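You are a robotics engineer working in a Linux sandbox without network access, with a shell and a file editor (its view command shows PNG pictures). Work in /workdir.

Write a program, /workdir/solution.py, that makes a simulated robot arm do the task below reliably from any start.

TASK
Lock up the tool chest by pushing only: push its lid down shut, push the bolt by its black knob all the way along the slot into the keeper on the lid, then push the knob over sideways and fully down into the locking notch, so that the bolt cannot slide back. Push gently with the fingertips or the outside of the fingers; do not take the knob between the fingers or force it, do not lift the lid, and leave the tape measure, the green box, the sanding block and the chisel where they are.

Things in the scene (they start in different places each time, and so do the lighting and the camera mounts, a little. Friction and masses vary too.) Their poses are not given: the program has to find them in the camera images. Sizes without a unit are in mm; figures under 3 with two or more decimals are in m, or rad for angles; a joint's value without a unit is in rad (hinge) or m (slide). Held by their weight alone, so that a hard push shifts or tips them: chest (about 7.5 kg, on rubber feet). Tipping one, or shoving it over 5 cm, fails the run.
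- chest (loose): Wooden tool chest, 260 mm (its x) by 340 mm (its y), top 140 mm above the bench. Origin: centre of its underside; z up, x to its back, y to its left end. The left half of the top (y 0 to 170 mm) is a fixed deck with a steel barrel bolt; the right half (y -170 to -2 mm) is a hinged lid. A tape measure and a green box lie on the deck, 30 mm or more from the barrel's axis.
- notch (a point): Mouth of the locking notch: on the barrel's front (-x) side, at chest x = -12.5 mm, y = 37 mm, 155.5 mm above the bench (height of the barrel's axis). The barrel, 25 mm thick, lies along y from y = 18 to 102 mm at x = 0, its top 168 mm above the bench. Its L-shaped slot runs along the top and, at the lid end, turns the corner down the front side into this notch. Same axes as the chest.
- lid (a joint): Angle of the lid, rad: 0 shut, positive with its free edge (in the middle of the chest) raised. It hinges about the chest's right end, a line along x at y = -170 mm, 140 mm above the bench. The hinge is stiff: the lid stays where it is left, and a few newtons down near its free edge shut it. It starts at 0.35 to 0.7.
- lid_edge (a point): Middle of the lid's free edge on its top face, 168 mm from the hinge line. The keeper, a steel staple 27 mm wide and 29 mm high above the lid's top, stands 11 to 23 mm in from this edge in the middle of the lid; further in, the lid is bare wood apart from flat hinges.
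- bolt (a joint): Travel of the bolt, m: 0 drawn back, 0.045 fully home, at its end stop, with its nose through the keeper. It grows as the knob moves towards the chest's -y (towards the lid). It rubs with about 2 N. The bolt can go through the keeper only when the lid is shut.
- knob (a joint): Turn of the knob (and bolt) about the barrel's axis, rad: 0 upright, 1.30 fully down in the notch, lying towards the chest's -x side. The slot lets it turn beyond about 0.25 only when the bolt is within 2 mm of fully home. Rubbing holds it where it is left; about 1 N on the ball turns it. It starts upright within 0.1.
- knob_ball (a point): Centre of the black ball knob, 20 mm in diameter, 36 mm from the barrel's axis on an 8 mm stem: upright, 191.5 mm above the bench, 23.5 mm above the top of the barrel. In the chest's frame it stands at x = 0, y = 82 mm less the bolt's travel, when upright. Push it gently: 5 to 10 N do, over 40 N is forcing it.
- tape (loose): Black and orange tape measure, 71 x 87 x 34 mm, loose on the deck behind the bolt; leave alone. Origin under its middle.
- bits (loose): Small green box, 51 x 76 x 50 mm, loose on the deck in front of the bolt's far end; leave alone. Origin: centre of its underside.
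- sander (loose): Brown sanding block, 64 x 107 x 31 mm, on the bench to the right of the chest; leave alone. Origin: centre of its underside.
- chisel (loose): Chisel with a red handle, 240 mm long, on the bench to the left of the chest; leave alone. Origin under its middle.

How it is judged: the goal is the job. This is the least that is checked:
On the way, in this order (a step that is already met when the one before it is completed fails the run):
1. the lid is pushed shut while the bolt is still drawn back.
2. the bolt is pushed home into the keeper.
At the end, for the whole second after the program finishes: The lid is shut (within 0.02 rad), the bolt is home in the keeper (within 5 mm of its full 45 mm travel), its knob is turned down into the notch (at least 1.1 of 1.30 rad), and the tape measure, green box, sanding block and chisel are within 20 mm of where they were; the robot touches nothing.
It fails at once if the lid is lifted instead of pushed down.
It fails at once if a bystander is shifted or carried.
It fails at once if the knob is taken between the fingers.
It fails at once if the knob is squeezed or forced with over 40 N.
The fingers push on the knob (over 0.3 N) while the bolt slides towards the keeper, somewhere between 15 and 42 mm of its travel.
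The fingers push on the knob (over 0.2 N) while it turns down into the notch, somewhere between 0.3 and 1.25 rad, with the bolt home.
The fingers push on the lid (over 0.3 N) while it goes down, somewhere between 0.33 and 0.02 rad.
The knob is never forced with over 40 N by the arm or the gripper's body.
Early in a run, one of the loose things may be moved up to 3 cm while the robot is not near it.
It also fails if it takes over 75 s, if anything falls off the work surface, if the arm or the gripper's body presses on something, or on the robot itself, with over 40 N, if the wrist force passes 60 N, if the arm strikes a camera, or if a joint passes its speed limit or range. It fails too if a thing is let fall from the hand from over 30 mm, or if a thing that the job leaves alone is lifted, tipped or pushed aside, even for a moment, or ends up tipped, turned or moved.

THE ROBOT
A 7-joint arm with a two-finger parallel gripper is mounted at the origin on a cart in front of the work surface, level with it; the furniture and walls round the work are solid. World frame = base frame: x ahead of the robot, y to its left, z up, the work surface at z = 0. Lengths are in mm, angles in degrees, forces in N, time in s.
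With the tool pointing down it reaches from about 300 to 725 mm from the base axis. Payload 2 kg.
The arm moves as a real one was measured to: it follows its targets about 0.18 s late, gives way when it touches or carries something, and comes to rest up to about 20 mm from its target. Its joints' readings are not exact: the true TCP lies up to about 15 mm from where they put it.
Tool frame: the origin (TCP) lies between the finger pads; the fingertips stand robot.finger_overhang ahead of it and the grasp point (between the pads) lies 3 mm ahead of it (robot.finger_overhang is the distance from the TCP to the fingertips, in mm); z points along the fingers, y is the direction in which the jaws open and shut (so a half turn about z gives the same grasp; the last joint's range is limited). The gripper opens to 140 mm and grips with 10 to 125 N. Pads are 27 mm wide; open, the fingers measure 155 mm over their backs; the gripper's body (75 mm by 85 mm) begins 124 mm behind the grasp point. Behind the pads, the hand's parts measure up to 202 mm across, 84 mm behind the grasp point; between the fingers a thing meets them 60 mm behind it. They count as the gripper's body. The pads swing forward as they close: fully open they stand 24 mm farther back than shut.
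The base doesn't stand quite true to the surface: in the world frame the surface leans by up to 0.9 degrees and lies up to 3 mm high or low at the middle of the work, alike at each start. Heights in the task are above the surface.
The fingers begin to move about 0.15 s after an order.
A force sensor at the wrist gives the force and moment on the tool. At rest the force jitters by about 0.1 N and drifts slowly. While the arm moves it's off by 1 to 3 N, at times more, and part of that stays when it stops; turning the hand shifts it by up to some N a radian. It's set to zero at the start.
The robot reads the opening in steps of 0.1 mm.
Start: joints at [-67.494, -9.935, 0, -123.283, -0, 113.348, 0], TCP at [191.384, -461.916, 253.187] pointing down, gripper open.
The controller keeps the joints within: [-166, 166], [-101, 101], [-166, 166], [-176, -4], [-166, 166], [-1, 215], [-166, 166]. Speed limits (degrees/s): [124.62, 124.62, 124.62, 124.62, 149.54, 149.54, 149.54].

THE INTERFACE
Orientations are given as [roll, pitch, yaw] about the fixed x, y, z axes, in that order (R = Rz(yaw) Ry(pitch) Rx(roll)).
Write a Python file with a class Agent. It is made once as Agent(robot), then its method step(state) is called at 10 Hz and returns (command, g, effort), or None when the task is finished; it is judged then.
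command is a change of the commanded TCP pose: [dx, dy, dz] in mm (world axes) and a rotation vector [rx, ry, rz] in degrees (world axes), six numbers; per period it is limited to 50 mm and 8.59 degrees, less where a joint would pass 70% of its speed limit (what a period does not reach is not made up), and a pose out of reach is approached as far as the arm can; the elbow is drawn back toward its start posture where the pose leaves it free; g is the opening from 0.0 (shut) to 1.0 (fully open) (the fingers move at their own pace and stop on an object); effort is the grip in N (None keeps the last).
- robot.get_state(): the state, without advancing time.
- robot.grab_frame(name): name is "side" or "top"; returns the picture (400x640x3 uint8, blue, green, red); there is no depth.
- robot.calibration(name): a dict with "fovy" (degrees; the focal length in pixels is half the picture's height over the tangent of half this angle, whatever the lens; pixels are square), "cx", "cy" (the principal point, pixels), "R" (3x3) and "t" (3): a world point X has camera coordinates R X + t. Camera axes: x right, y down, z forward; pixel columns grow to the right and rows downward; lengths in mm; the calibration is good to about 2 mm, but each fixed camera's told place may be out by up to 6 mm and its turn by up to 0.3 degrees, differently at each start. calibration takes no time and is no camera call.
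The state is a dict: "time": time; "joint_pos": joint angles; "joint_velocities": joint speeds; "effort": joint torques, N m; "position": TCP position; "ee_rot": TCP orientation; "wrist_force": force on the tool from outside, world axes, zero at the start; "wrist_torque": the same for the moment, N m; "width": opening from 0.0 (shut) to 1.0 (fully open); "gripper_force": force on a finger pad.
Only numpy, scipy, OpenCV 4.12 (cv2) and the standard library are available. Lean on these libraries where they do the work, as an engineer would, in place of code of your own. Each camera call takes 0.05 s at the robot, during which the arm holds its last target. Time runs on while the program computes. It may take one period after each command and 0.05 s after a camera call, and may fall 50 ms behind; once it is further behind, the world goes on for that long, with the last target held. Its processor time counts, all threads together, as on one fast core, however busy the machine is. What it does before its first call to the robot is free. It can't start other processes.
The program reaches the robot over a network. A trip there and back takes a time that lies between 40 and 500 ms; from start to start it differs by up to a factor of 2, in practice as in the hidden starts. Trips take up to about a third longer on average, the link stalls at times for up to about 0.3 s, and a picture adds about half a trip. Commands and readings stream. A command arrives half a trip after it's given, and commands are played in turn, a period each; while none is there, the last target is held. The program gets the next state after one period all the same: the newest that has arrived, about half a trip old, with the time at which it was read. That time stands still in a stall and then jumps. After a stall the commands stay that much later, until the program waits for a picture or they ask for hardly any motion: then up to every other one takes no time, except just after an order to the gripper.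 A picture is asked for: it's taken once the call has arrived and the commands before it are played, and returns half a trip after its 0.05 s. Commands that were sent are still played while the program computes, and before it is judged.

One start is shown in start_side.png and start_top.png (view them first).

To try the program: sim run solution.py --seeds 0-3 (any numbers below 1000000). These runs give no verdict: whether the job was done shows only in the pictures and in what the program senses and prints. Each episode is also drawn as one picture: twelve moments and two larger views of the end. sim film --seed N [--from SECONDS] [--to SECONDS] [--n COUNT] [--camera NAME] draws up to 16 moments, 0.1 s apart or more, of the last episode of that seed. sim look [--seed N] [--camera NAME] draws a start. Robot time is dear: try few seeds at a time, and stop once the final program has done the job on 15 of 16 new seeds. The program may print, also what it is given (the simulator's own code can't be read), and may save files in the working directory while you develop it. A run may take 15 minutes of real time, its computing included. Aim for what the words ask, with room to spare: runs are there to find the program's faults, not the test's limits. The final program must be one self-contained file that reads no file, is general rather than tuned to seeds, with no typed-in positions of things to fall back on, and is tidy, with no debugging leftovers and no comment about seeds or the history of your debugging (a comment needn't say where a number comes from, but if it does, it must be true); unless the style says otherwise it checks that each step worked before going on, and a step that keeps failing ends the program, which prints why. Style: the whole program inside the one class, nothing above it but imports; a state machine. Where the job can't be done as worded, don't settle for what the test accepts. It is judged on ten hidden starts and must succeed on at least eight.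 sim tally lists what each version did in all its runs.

View /workdir/start_side.png

View /workdir/start_top.png

```bash
cd /workdir; ls -la; sim --help; sim run --help; sim look --help; sim film --help; nproc; python3 -c "import cv2,scipy,numpy;print(cv2.__version__,scipy.__version__,numpy.__version__)"
```

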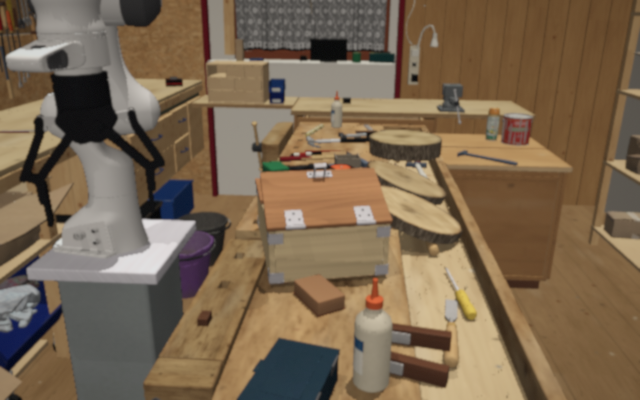

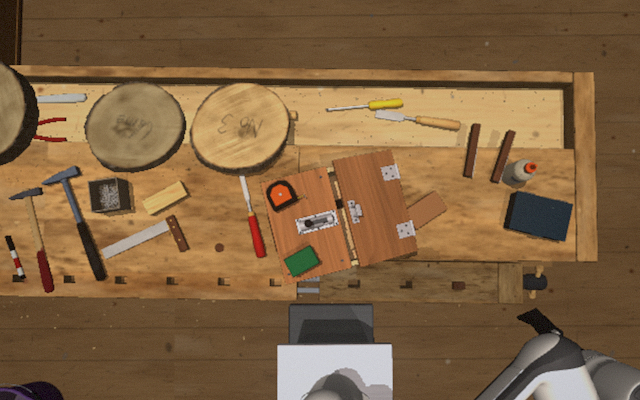

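```text
total 708
drwxr-xr-x  3 agent agent   4096 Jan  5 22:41 .
drwxr-xr-x 23 root  root    4096 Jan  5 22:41 ..
drwxr-xr-x  2 agent agent   4096 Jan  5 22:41 pics
-rw-r--r--  1 agent agent 286237 Jan  1  1970 start_side.png
-rw-r--r--  1 agent agent 424247 Jan  1  1970 start_top.png
usage: sim [-h] {run,look,film,tally} ...

positional arguments:
  {run,look,film,tally}

options:
  -h, --help            show this help message and exit
usage: sim run [-h] [--seeds SEEDS] [--film] program

positional arguments:
  program

options:
  -h, --help     show this help message and exit
  --seeds SEEDS
  --film
usage: sim look [-h] [--seed SEED] [--camera CAMERA]

options:
  -h, --help       show this help message and exit
  --seed SEED
  --camera CAMERA
usage: sim film [-h] [--seed SEED] [--from START] [--to STOP] [--n N]
                [--camera CAMERA]

options:
  -h, --help       show this help message and exit
  --seed SEED
  --from START
  --to STOP
  --n N
  --camera CAMERA
4
4.12.0 1.16.1 2.3.5
```

```bash
cd /workdir; mkdir -p d; cat > probe.py <<'E'
import numpy as np, cv2, pickle, time
class Agent:
    def __init__(s, robot): s.r=robot
    def step(s, st):
        r=s.r
        d=dict(st=st,ov=r.finger_overhang,cal={n:r.calibration(n) for n in('top','side')},im={n:[r.grab_frame(n) for _ in range(2)] for n in('top','side')})
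        print(st,d['ov'],d['cal'])
        pickle.dump(d,open('/workdir/d/p%d.pkl'%(time.time()*1000),'wb'))
        return None
E
sim run probe.py --seeds 0-1; ls d pics; sim look --seed 2; sim look --seed 3 --camera top; sim look --seed 3 --camera foo; sim tally
```

```text
seed 0: ran (2.23 s)
  peaks (forces smoothed over 0.04 s; joint_speed as a share of its limit): {'wrist_N': 0.06, 'joint_speed': 0.0}
  printed:
    {'time': 0.0, 'joint_pos': array([-6.74948520e+01, -9.68400528e+00,  7.46789220e-04, -1.23235377e+02,
           -9.34210445e-06,  1.13358259e+02,  8.12633962e-04]), 'joint_velocities': array([-0.12271906, -0.05706693, -0.10587593,  0.00188685,  0.04574288,
            0.19729161,  0.00925502]), 'effort': array([ 2.19424833e-01, -2.59877937e+01,  6.39894246e-02,  2.42038908e+01,
            6.73437922e-01,  2.63877221e+00, -2.00150828e-02]), 'position': array([ 191.40351721, -461.95535713,  251.40669602]), 'ee_rot': array([179.99986308,   0.19311309, -67.49492521]), 'wrist_force': array([0., 0., 0.]), 'wrist_torque': array([-0.0014829 , -0.0009592 , -0.00223052]), 'gripper_force': 0.0, 'width': 1.0003499999999999} 22.0 {'top': {'fovy': 42.441647033718006, 'cx': 319.0087293274005, 'cy': 206.90683369568984, 'R': array([[ 2.68785053e-03, -9.99996259e-01,  5.07764296e-04],
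           [-9.97355998e-01, -2.71762772e-03, -7.26197438e-02],
           [ 7.26208520e-02, -3.11230750e-04, -9.97359572e-01]]), 't': array([  58.5290507 ,  550.97536354, 1406.07841061])}, 'side': {'fovy': 40.995136529739035, 'cx': 324.6173834684604, 'cy': 195.74432265925248, 'R': array([[ 0.99906251,  0.02977346, -0.03142667],
           [-0.02009473, -0.32405482, -0.94582487],
           [-0.03834445,  0.94556968, -0.32315273]]), 't': array([-520.48461416,  149.3835037 , 1337.88602631])}}
seed 1: ran (2.18 s)
  peaks (forces smoothed over 0.04 s; joint_speed as a share of its limit): {'wrist_N': 0.06, 'joint_speed': 0.0}
  printed:
    {'time': 0.0, 'joint_pos': array([-6.74943278e+01, -9.68352485e+00,  1.57010117e-05, -1.23235899e+02,
            1.38747014e-04,  1.13359645e+02, -2.23549018e-04]), 'joint_velocities': array([-0.10340584, -0.00801828,  0.1461025 ,  0.11614289,  0.06232147,
            0.09704093,  0.04709313]), 'effort': array([ 2.20061642e-01, -2.59830552e+01,  6.62673772e-02,  2.42095314e+01,
            6.77658886e-01,  2.64059211e+00, -2.00892745e-02]), 'position': array([ 191.40410135, -461.95898526,  251.4003085 ]), 'ee_rot': array([-179.9998747 ,    0.19272871,  -67.49414377]), 'wrist_force': array([0., 0., 0.]), 'wrist_torque': array([ 0.0022011 , -0.00503602,  0.00148996]), 'gripper_force': 0.0, 'width': 1.0003499999999999} 22.0 {'top': {'fovy': 42.441647033718006, 'cx': 319.0087293274005, 'cy': 206.90683369568984, 'R': array([[-0.01923942, -0.99980475,  0.0045066 ],
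           [-0.99865973,  0.01900038, -0.04814286],
           [ 0.04804784, -0.0054268 , -0.99883029]]), 't': array([  51.88832501,  514.65916595, 1414.96627712])}, 'side': {'fovy': 40.995136529739035, 'cx': 324.6173834684604, 'cy': 195.74432265925248, 'R': array([[ 0.99870178,  0.04653504, -0.020718  ],
           [-0.0028392 , -0.35523934, -0.93477107],
           [-0.05085945,  0.93361636, -0.35464604]]), 't': array([-523.658077  ,  119.19812259, 1352.70332539])}}
2 run
d:
p1799213821403.pkl
p1799213821490.pkl

pics:
picture: /workdir/pics/look_1.png
picture: /workdir/pics/look_2.png
version 1, probe.py: 2 runs, on seeds 0-1; peak wrist force 0 N, highest fall 0 mm, largest shift of a thing to be left alone 0 mm
The program as it stands hasn't run.
refused: cameras: side, top
```

View /workdir/pics/look_1.png

View /workdir/pics/look_2.png

```bash
cd /workdir; cat > v.py <<'E'
import pickle,glob,cv2,numpy as np
rows=[]
for f in sorted(glob.glob('d/p*.pkl')):
    d=pickle.load(open(f,'rb'))
    a=d['im']['top'];print(np.std(a[0].astype(float)-a[1]))
    for n,c in d['cal'].items(): print(n,-c['R'].T@c['t'])
    rows.append(np.hstack([cv2.resize(a[0][120:300,230:450],None,fx=4,fy=4,interpolation=cv2.INTER_CUBIC),cv2.resize(d['im']['side'][0][120:300,220:440],None,fx=4,fy=4,interpolation=cv2.INTER_CUBIC)]))
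cv2.imwrite('d/v.png',np.vstack(rows))
E
python3 v.py
```

View /workdir/d/v.png

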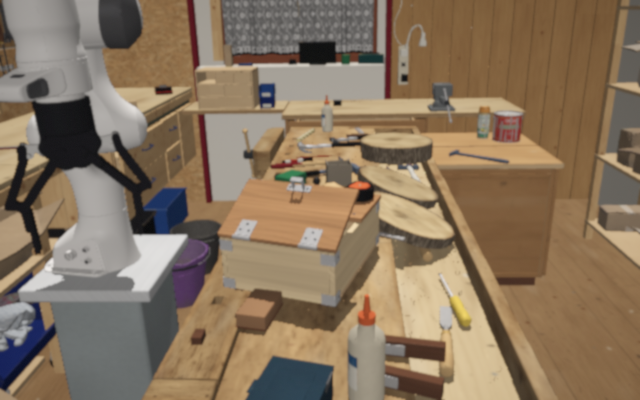

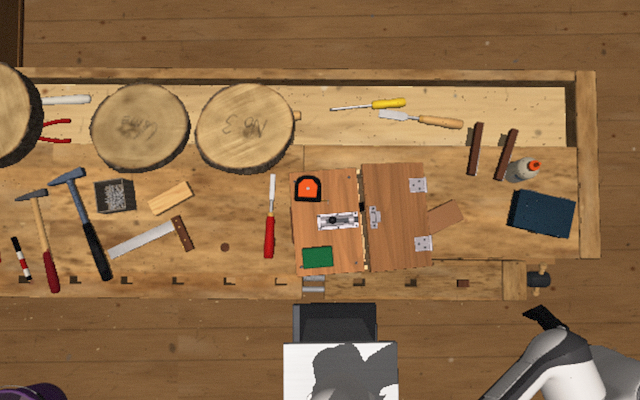

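```text
3.284798444012664
top [ 446.98161453   49.77821923 1437.85450791]
side [  592.11443668 -1196.19364072   580.30468578]
3.2067574566755037
top [ 447.25065423   60.46379249 1442.34773196]
side [  574.29898821 -1201.15938345   557.27505942]
```

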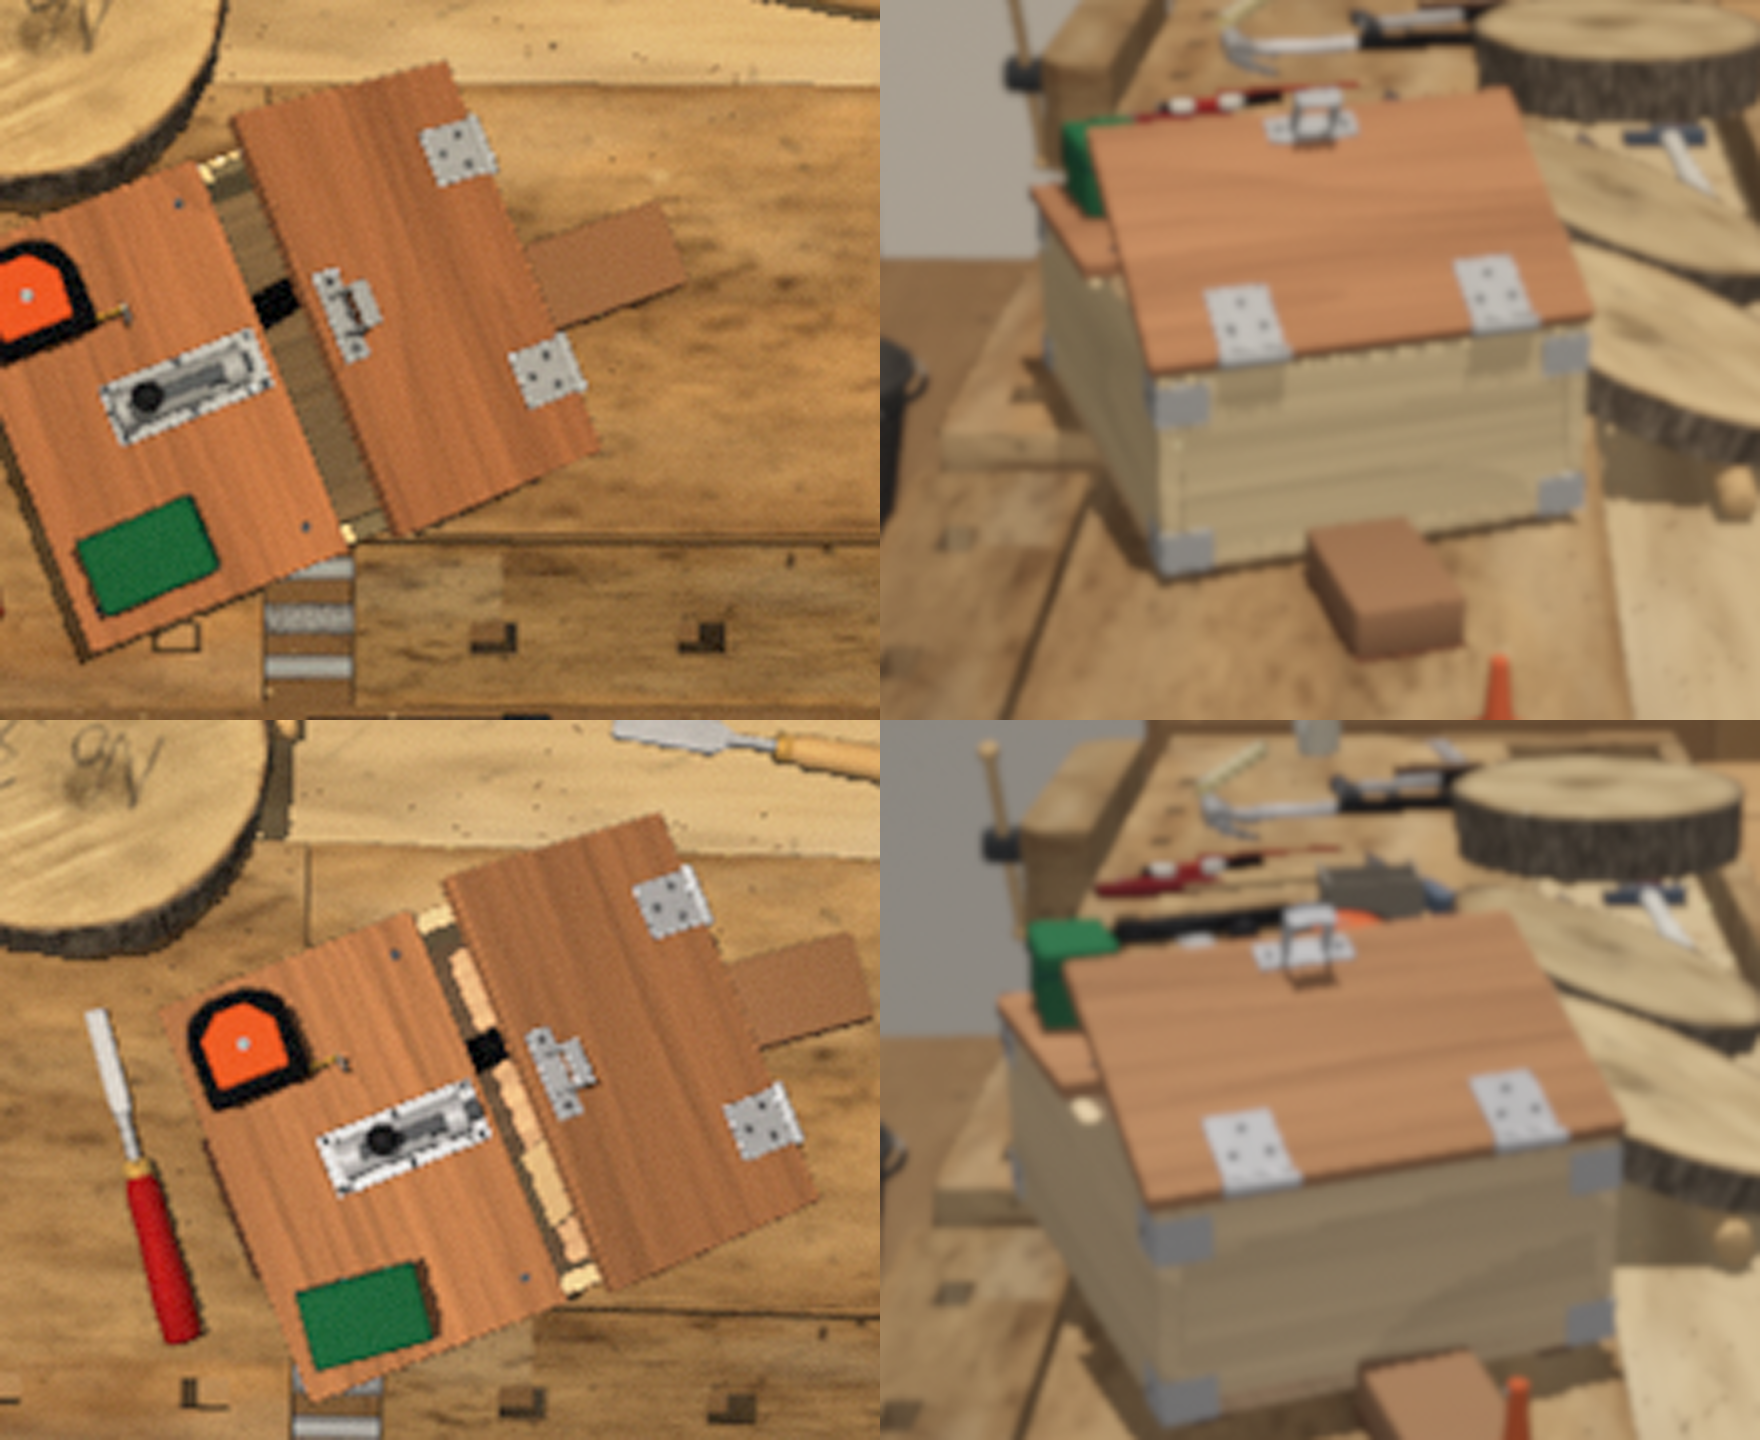

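```bash
cd /workdir; for s in $(seq 2 25); do f=$(sim look --seed $s --camera top | awk '{print $2}'); cp $f d/top_$s.png; done
cat > v.py <<'E'
import cv2,numpy as np
ims=[cv2.imread(f'd/top_{s}.png')[110:320,210:490] for s in range(2,26)]
m=np.vstack([np.hstack(ims[i:i+6]) for i in range(0,24,6)])
h=cv2.cvtColor(cv2.GaussianBlur(m,(0,0),.7),cv2.COLOR_BGR2HSV)
k=((h[...,1]<70)&(h[...,2]>70)).astype(np.uint8)*255
cv2.imwrite('d/v.png',np.vstack([m,cv2.merge([k]*3)]))
E
python3 v.py
```

View /workdir/d/v.png

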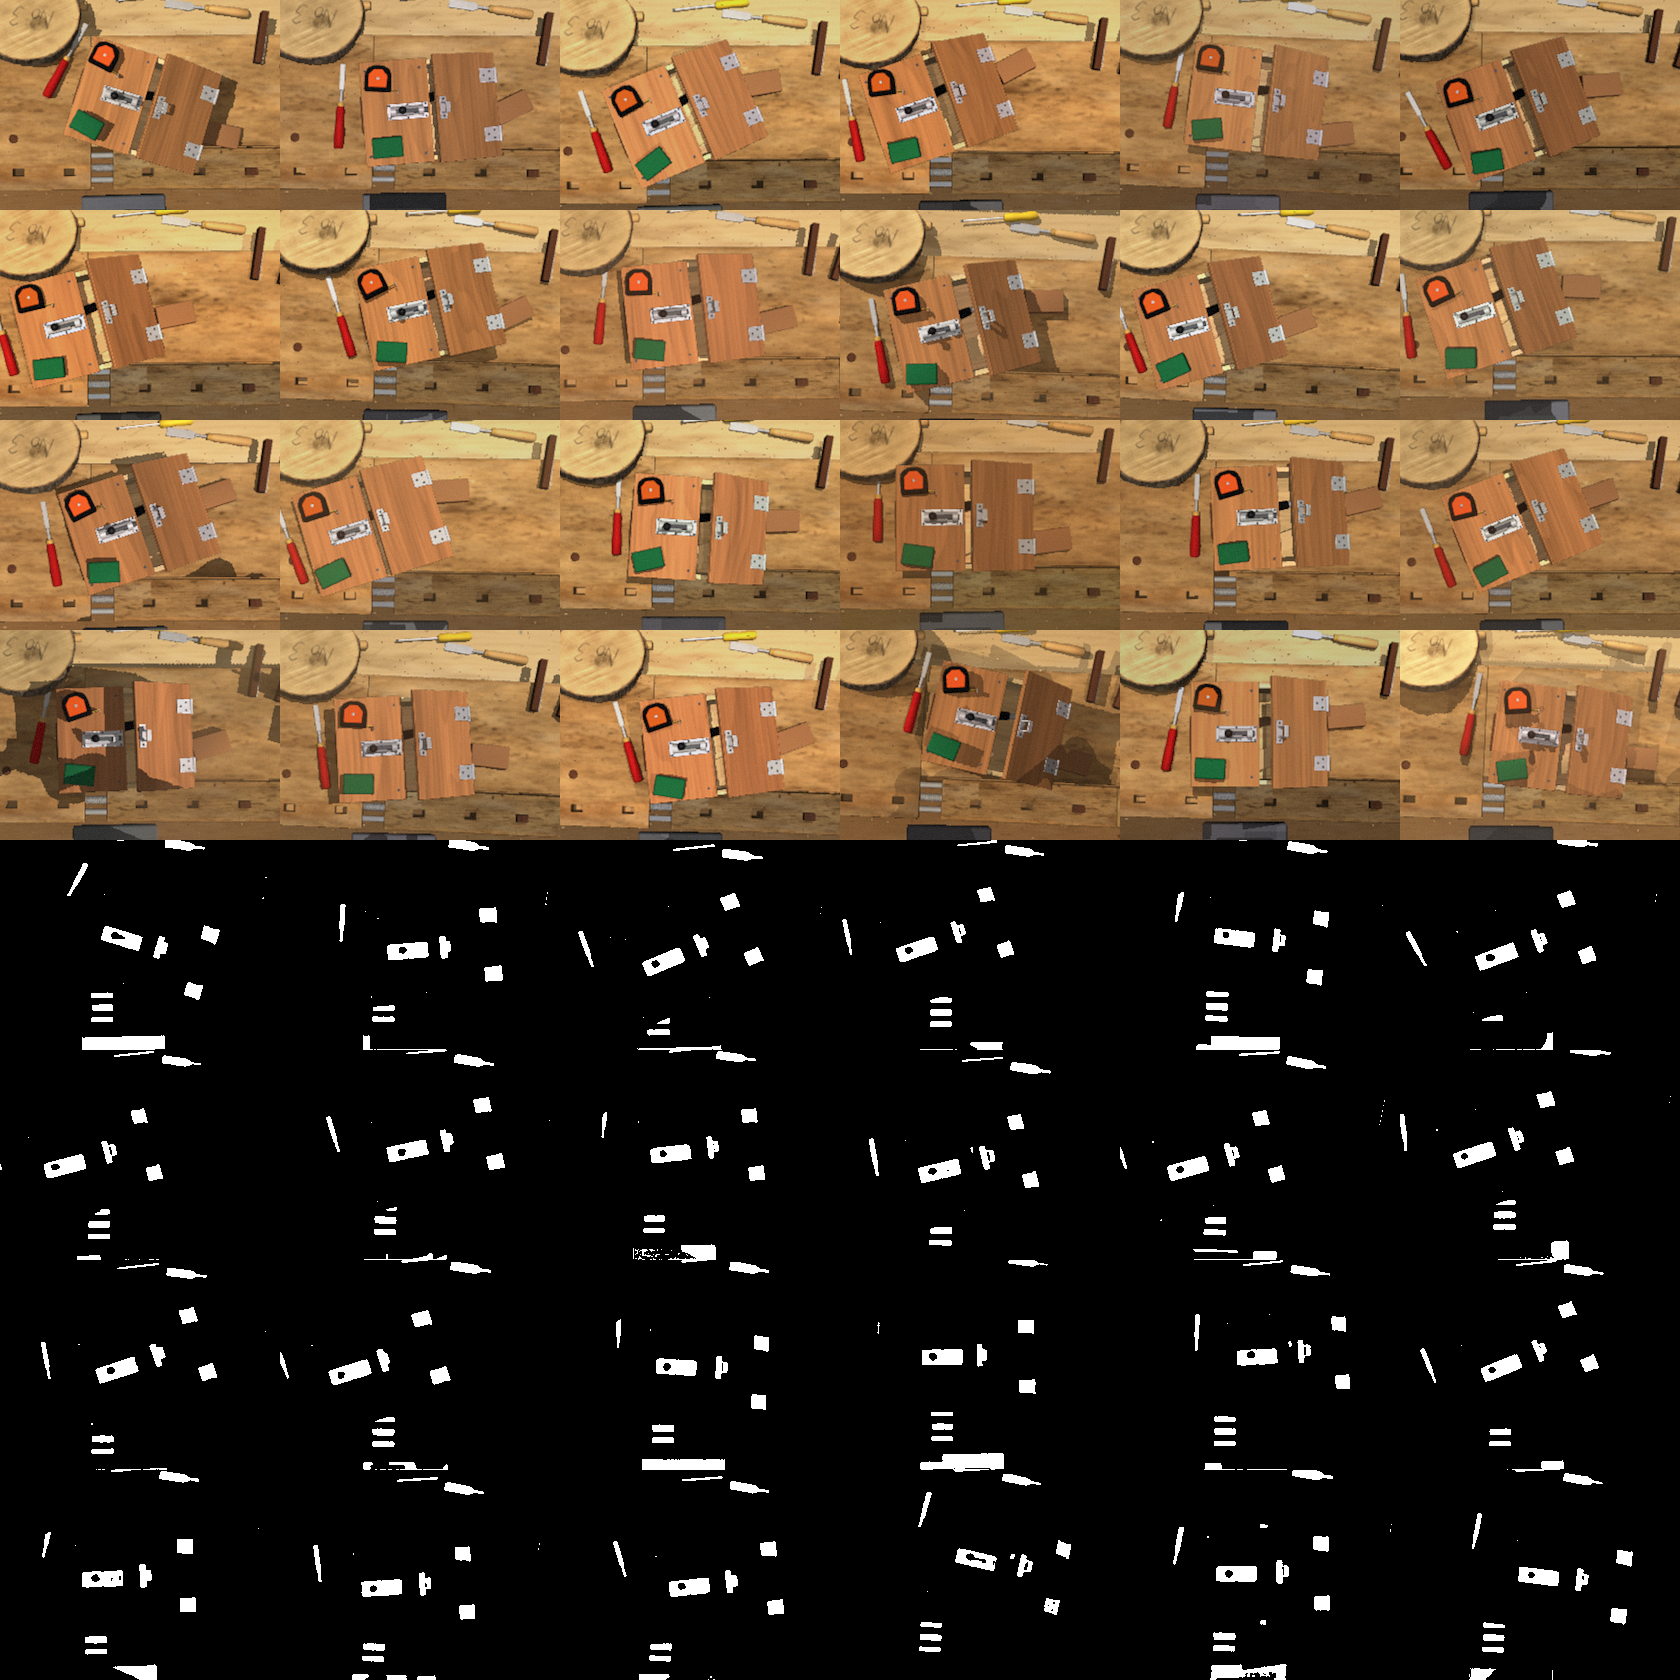

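```bash
cd /workdir; cat > m.py <<'E'
import pickle,glob,cv2,numpy as np,itertools
np.set_printoptions(precision=1,suppress=True,linewidth=200)
D=[pickle.load(open(f,'rb')) for f in sorted(glob.glob('d/p*.pkl'))]
def bp(c,uv,z):
    f=200/np.tan(np.radians(c['fovy'])/2);uv=np.atleast_2d(uv)
    r=np.c_[(uv-[c['cx'],c['cy']])/f,np.ones(len(uv))]@c['R'];o=-c['R'].T@c['t']
    return (o+r*((z-o[2])/r[:,2:]))[:,:2]
S=[(d['im']['top'][0],d['cal']['top']) for d in D]+[(cv2.imread(f'd/top_{s}.png'),D[0]['cal']['top']) for s in range(2,26)]
for im,c in S:
    h=cv2.cvtColor(cv2.GaussianBlur(im,(0,0),.7),cv2.COLOR_BGR2HSV)
    k=((h[...,1]<75)&(h[...,2]>55)).astype(np.uint8)
    B=[]
    for ct in cv2.findContours(k,cv2.RETR_EXTERNAL,cv2.CHAIN_APPROX_NONE)[0]:
        if not 50<cv2.contourArea(ct)<1200: continue
        w=bp(c,ct[:,0].astype(float),143).astype(np.float32);(x,y),sz,a=cv2.minAreaRect(w);m=cv2.moments(cv2.convexHull(w))
        B.append((np.array([m['m10'],m['m01']])/m['m00'],np.sort(sz)))
    P=[b for b in B if 28<b[1][0]<50 and 85<b[1][1]<115];H=[b for b in B if 24<b[1][0] and b[1][1]<45]
    if len(P)!=1 or len(H)!=2: print('??',P,H);continue
    a,b=sorted([h[0] for h in H],key=lambda p:p[0]);mid=(a+b)/2;ey=P[0][0]-mid;L=np.linalg.norm(ey);ey/=L;ex=np.array([ey[1],-ey[0]]);R=np.array([ex,ey])
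    K=min(B,key=lambda q:np.linalg.norm(q[0]-(mid+ey*110)))
    g=cv2.GaussianBlur(im.max(2).astype(np.float32),(0,0),2.2);vv,uu=np.mgrid[100:320,200:480];uv=np.c_[uu.ravel(),vv.ravel()];q=(bp(c,uv.astype(float),191.5)-P[0][0])@R.T
    ok=np.linalg.norm(q-[0,22],axis=1)<20;i=np.argmin(np.where(ok,g[vv,uu].ravel(),999))
    print(P[0][0],P[0][1],H[0][1],H[1][1],'hh %.1f L %.1f yaw %.1f d %.2f'%(np.linalg.norm(a-b),L,np.degrees(np.arctan2(ex[1],ex[0])),np.degrees((b-a)@ey/150)),'K',R@(K[0]-P[0][0]),K[1],'knob',q[i],int(g[vv,uu].ravel()[i]))
E
python3 m.py
```

```text
[487.7 151.2] [ 39.3 102.5] [37.8 38.3] [36.  40.6] hh 150.1 L 214.9 yaw 20.8 d 0.03 K [   6.5 -112.5] [29.8 58.5] knob [-0.7 19.7] 47
[499.   30.7] [ 40.3 104.6] [38.3 40.5] [38.9 39.9] hh 150.8 L 214.3 yaw 21.9 d -0.04 K [   2.  -108.6] [31.1 59.6] knob [ 0.2 13.1] 50
[506.5  12. ] [ 39.3 101.2] [39.5 41.3] [39.2 41.9] hh 147.9 L 210.7 yaw -18.0 d -0.05 K [   5.7 -100.9] [28.6 56.6] knob [-0.5 17.1] 51
[474.1  -3. ] [ 40.1 102.9] [37.9 44.4] [38.4 44.5] hh 147.7 L 209.9 yaw 3.5 d -0.01 K [  2.  -92.8] [27.7 55.4] knob [ 1.5 15.1] 57
[448.2  58.5] [ 40.2 104.1] [39.2 40.6] [37.  41.9] hh 149.4 L 213.3 yaw 21.6 d 0.54 K [   2.7 -104.2] [28.8 58.4] knob [ 1.5 20.5] 54
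[480.6 125.4] [ 39.4 101.1] [35.9 37.3] [37.4 37.6] hh 146.1 L 210.2 yaw 18.1 d 0.28 K [   8.  -113.5] [30.3 56.6] knob [ 2.1 17.6] 57
[507.8  30.1] [ 39.4 102.4] [38.2 39.1] [38.3 39.3] hh 148.2 L 211.3 yaw -7.9 d 0.05 K [   6.8 -110.4] [30.9 58.2] knob [ 1.  20.5] 75
[461.5  75.5] [ 40.6 104.6] [37.9 39.6] [37.7 38.4] hh 151.0 L 214.6 yaw 19.1 d 0.12 K [   2.2 -114.8] [32.2 59.8] knob [ 2.5 14.4] 45
[464.  154.9] [ 40.  103.7] [36.6 38.9] [36.2 38.5] hh 148.0 L 212.2 yaw 13.7 d 0.15 K [   7.  -116.4] [32.4 58. ] knob [ 1.5 19.7] 60
[499.5  -2.5] [ 39.6 102.5] [38.9 41.3] [37.1 42.3] hh 147.0 L 210.4 yaw 11.0 d 0.63 K [   5.6 -102.2] [29.  57.4] knob [-2.2 17.4] 49
[492.8  39.7] [ 39.5 101.6] [35.7 39.3] [36.3 39. ] hh 146.1 L 208.7 yaw 5.5 d -0.01 K [   4.7 -105.5] [28.7 56.5] knob [ 1.4 18.1] 78
[450.4  68.6] [ 41.1 104.2] [36.6 39.4] [35.6 39.1] hh 150.7 L 216.0 yaw 12.3 d 0.61 K [   6. -124.] [34.2 60.3] knob [ 2.6 16.4] 51
?? [(array([458.1, 147.9]), array([ 40.3, 102.5])), (array([ 562.3, -450. ]), array([49.4, 86.5]))] [(array([ 60.8, 817.9]), array([26.7, 34.7])), (array([439.8, -74.6]), array([37.2, 37.9])), (array([581.3, -38. ]), array([37.7, 38.5]))]
[492.1 131. ] [ 40.6 103.3] [38.1 38.3] [37.6 41.6] hh 150.2 L 214.6 yaw 17.4 d -0.20 K [   6.4 -113.2] [31.7 59.9] knob [ 1.5 21.9] 78
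[476.8  24.3] [ 40.5 103.4] [38.1 39.1] [37.5 41. ] hh 150.5 L 214.5 yaw 16.9 d 0.57 K [   6.3 -109.9] [31.1 59.8] knob [ 3.4 16.6] 53
?? [(array([473.7, 142.2]), array([ 40.5, 104.4]))] []
[484.5  25.9] [ 39.4 102. ] [37.6 40. ] [35.4 40.2] hh 147.7 L 210.8 yaw -4.9 d 0.29 K [   6. -112.] [30.2 55.4] knob [-1.4 22.3] 54
[509.9  61.1] [ 40.3 103.2] [35.1 40.2] [35.6 37.9] hh 150.9 L 213.4 yaw -0.5 d 0.39 K [  3.2 -98.2] [24.7 56. ] knob [-2.6 20.6] 65
[508.7 -27. ] [ 39.5 101.2] [35.2 35.4] [35.4 38.1] hh 146.8 L 210.8 yaw 2.0 d 0.16 K [   8.7 -117.2] [32.3 56.1] knob [ 4.8 16.5] 50
[483.   63.8] [ 39.2 100.8] [38.3 38.7] [36.2 38.6] hh 146.6 L 209.9 yaw 21.0 d 0.20 K [   5.8 -106.5] [29.2 56.6] knob [ 1.  22.1] 74
[480.4  60.6] [ 40.4 101.9] [37.6 37.9] [35.6 37.9] hh 147.7 L 211.3 yaw 1.2 d 0.15 K [   3.6 -106.4] [30.2 57.9] knob [ 3.  16.7] 51
?? [(array([457.8,  63.7]), array([ 39.5, 102.1])), (array([ 548.3, -446. ]), array([49.6, 87.1]))] [(array([ 393.2, -149.9]), array([37.5, 37.8])), (array([ 539.5, -143.3]), array([37.9, 37.9]))]
[458.3  -6.7] [ 39.6 102.2] [35.9 40. ] [38.2 39.9] hh 146.6 L 209.2 yaw 5.2 d 0.15 K [   2.9 -105.1] [30.2 55.3] knob [ 3.8 21.3] 58
?? [(array([527.8, -24.3]), array([ 39.2, 101.4]))] [(array([ 406.7, -212.1]), array([35.4, 38.9])), (array([ 549.2, -246. ]), array([35.4, 39.8])), (array([ 581.2, -438.4]), array([28.6, 35.9]))]
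[492.4  25.4] [ 37.8 100.7] [37.6 38. ] [37.9 38. ] hh 149.9 L 214.3 yaw -0.7 d 0.06 K [   4.7 -113.9] [30.2 58. ] knob [-2.9 17.9] 60
[484.8 -29.9] [ 39. 102.] [38.2 39.5] [38.3 40.3] hh 147.3 L 210.6 yaw -8.1 d 0.56 K [   5.1 -108. ] [30.3 56.2] knob [-1.3 20. ] 81
```

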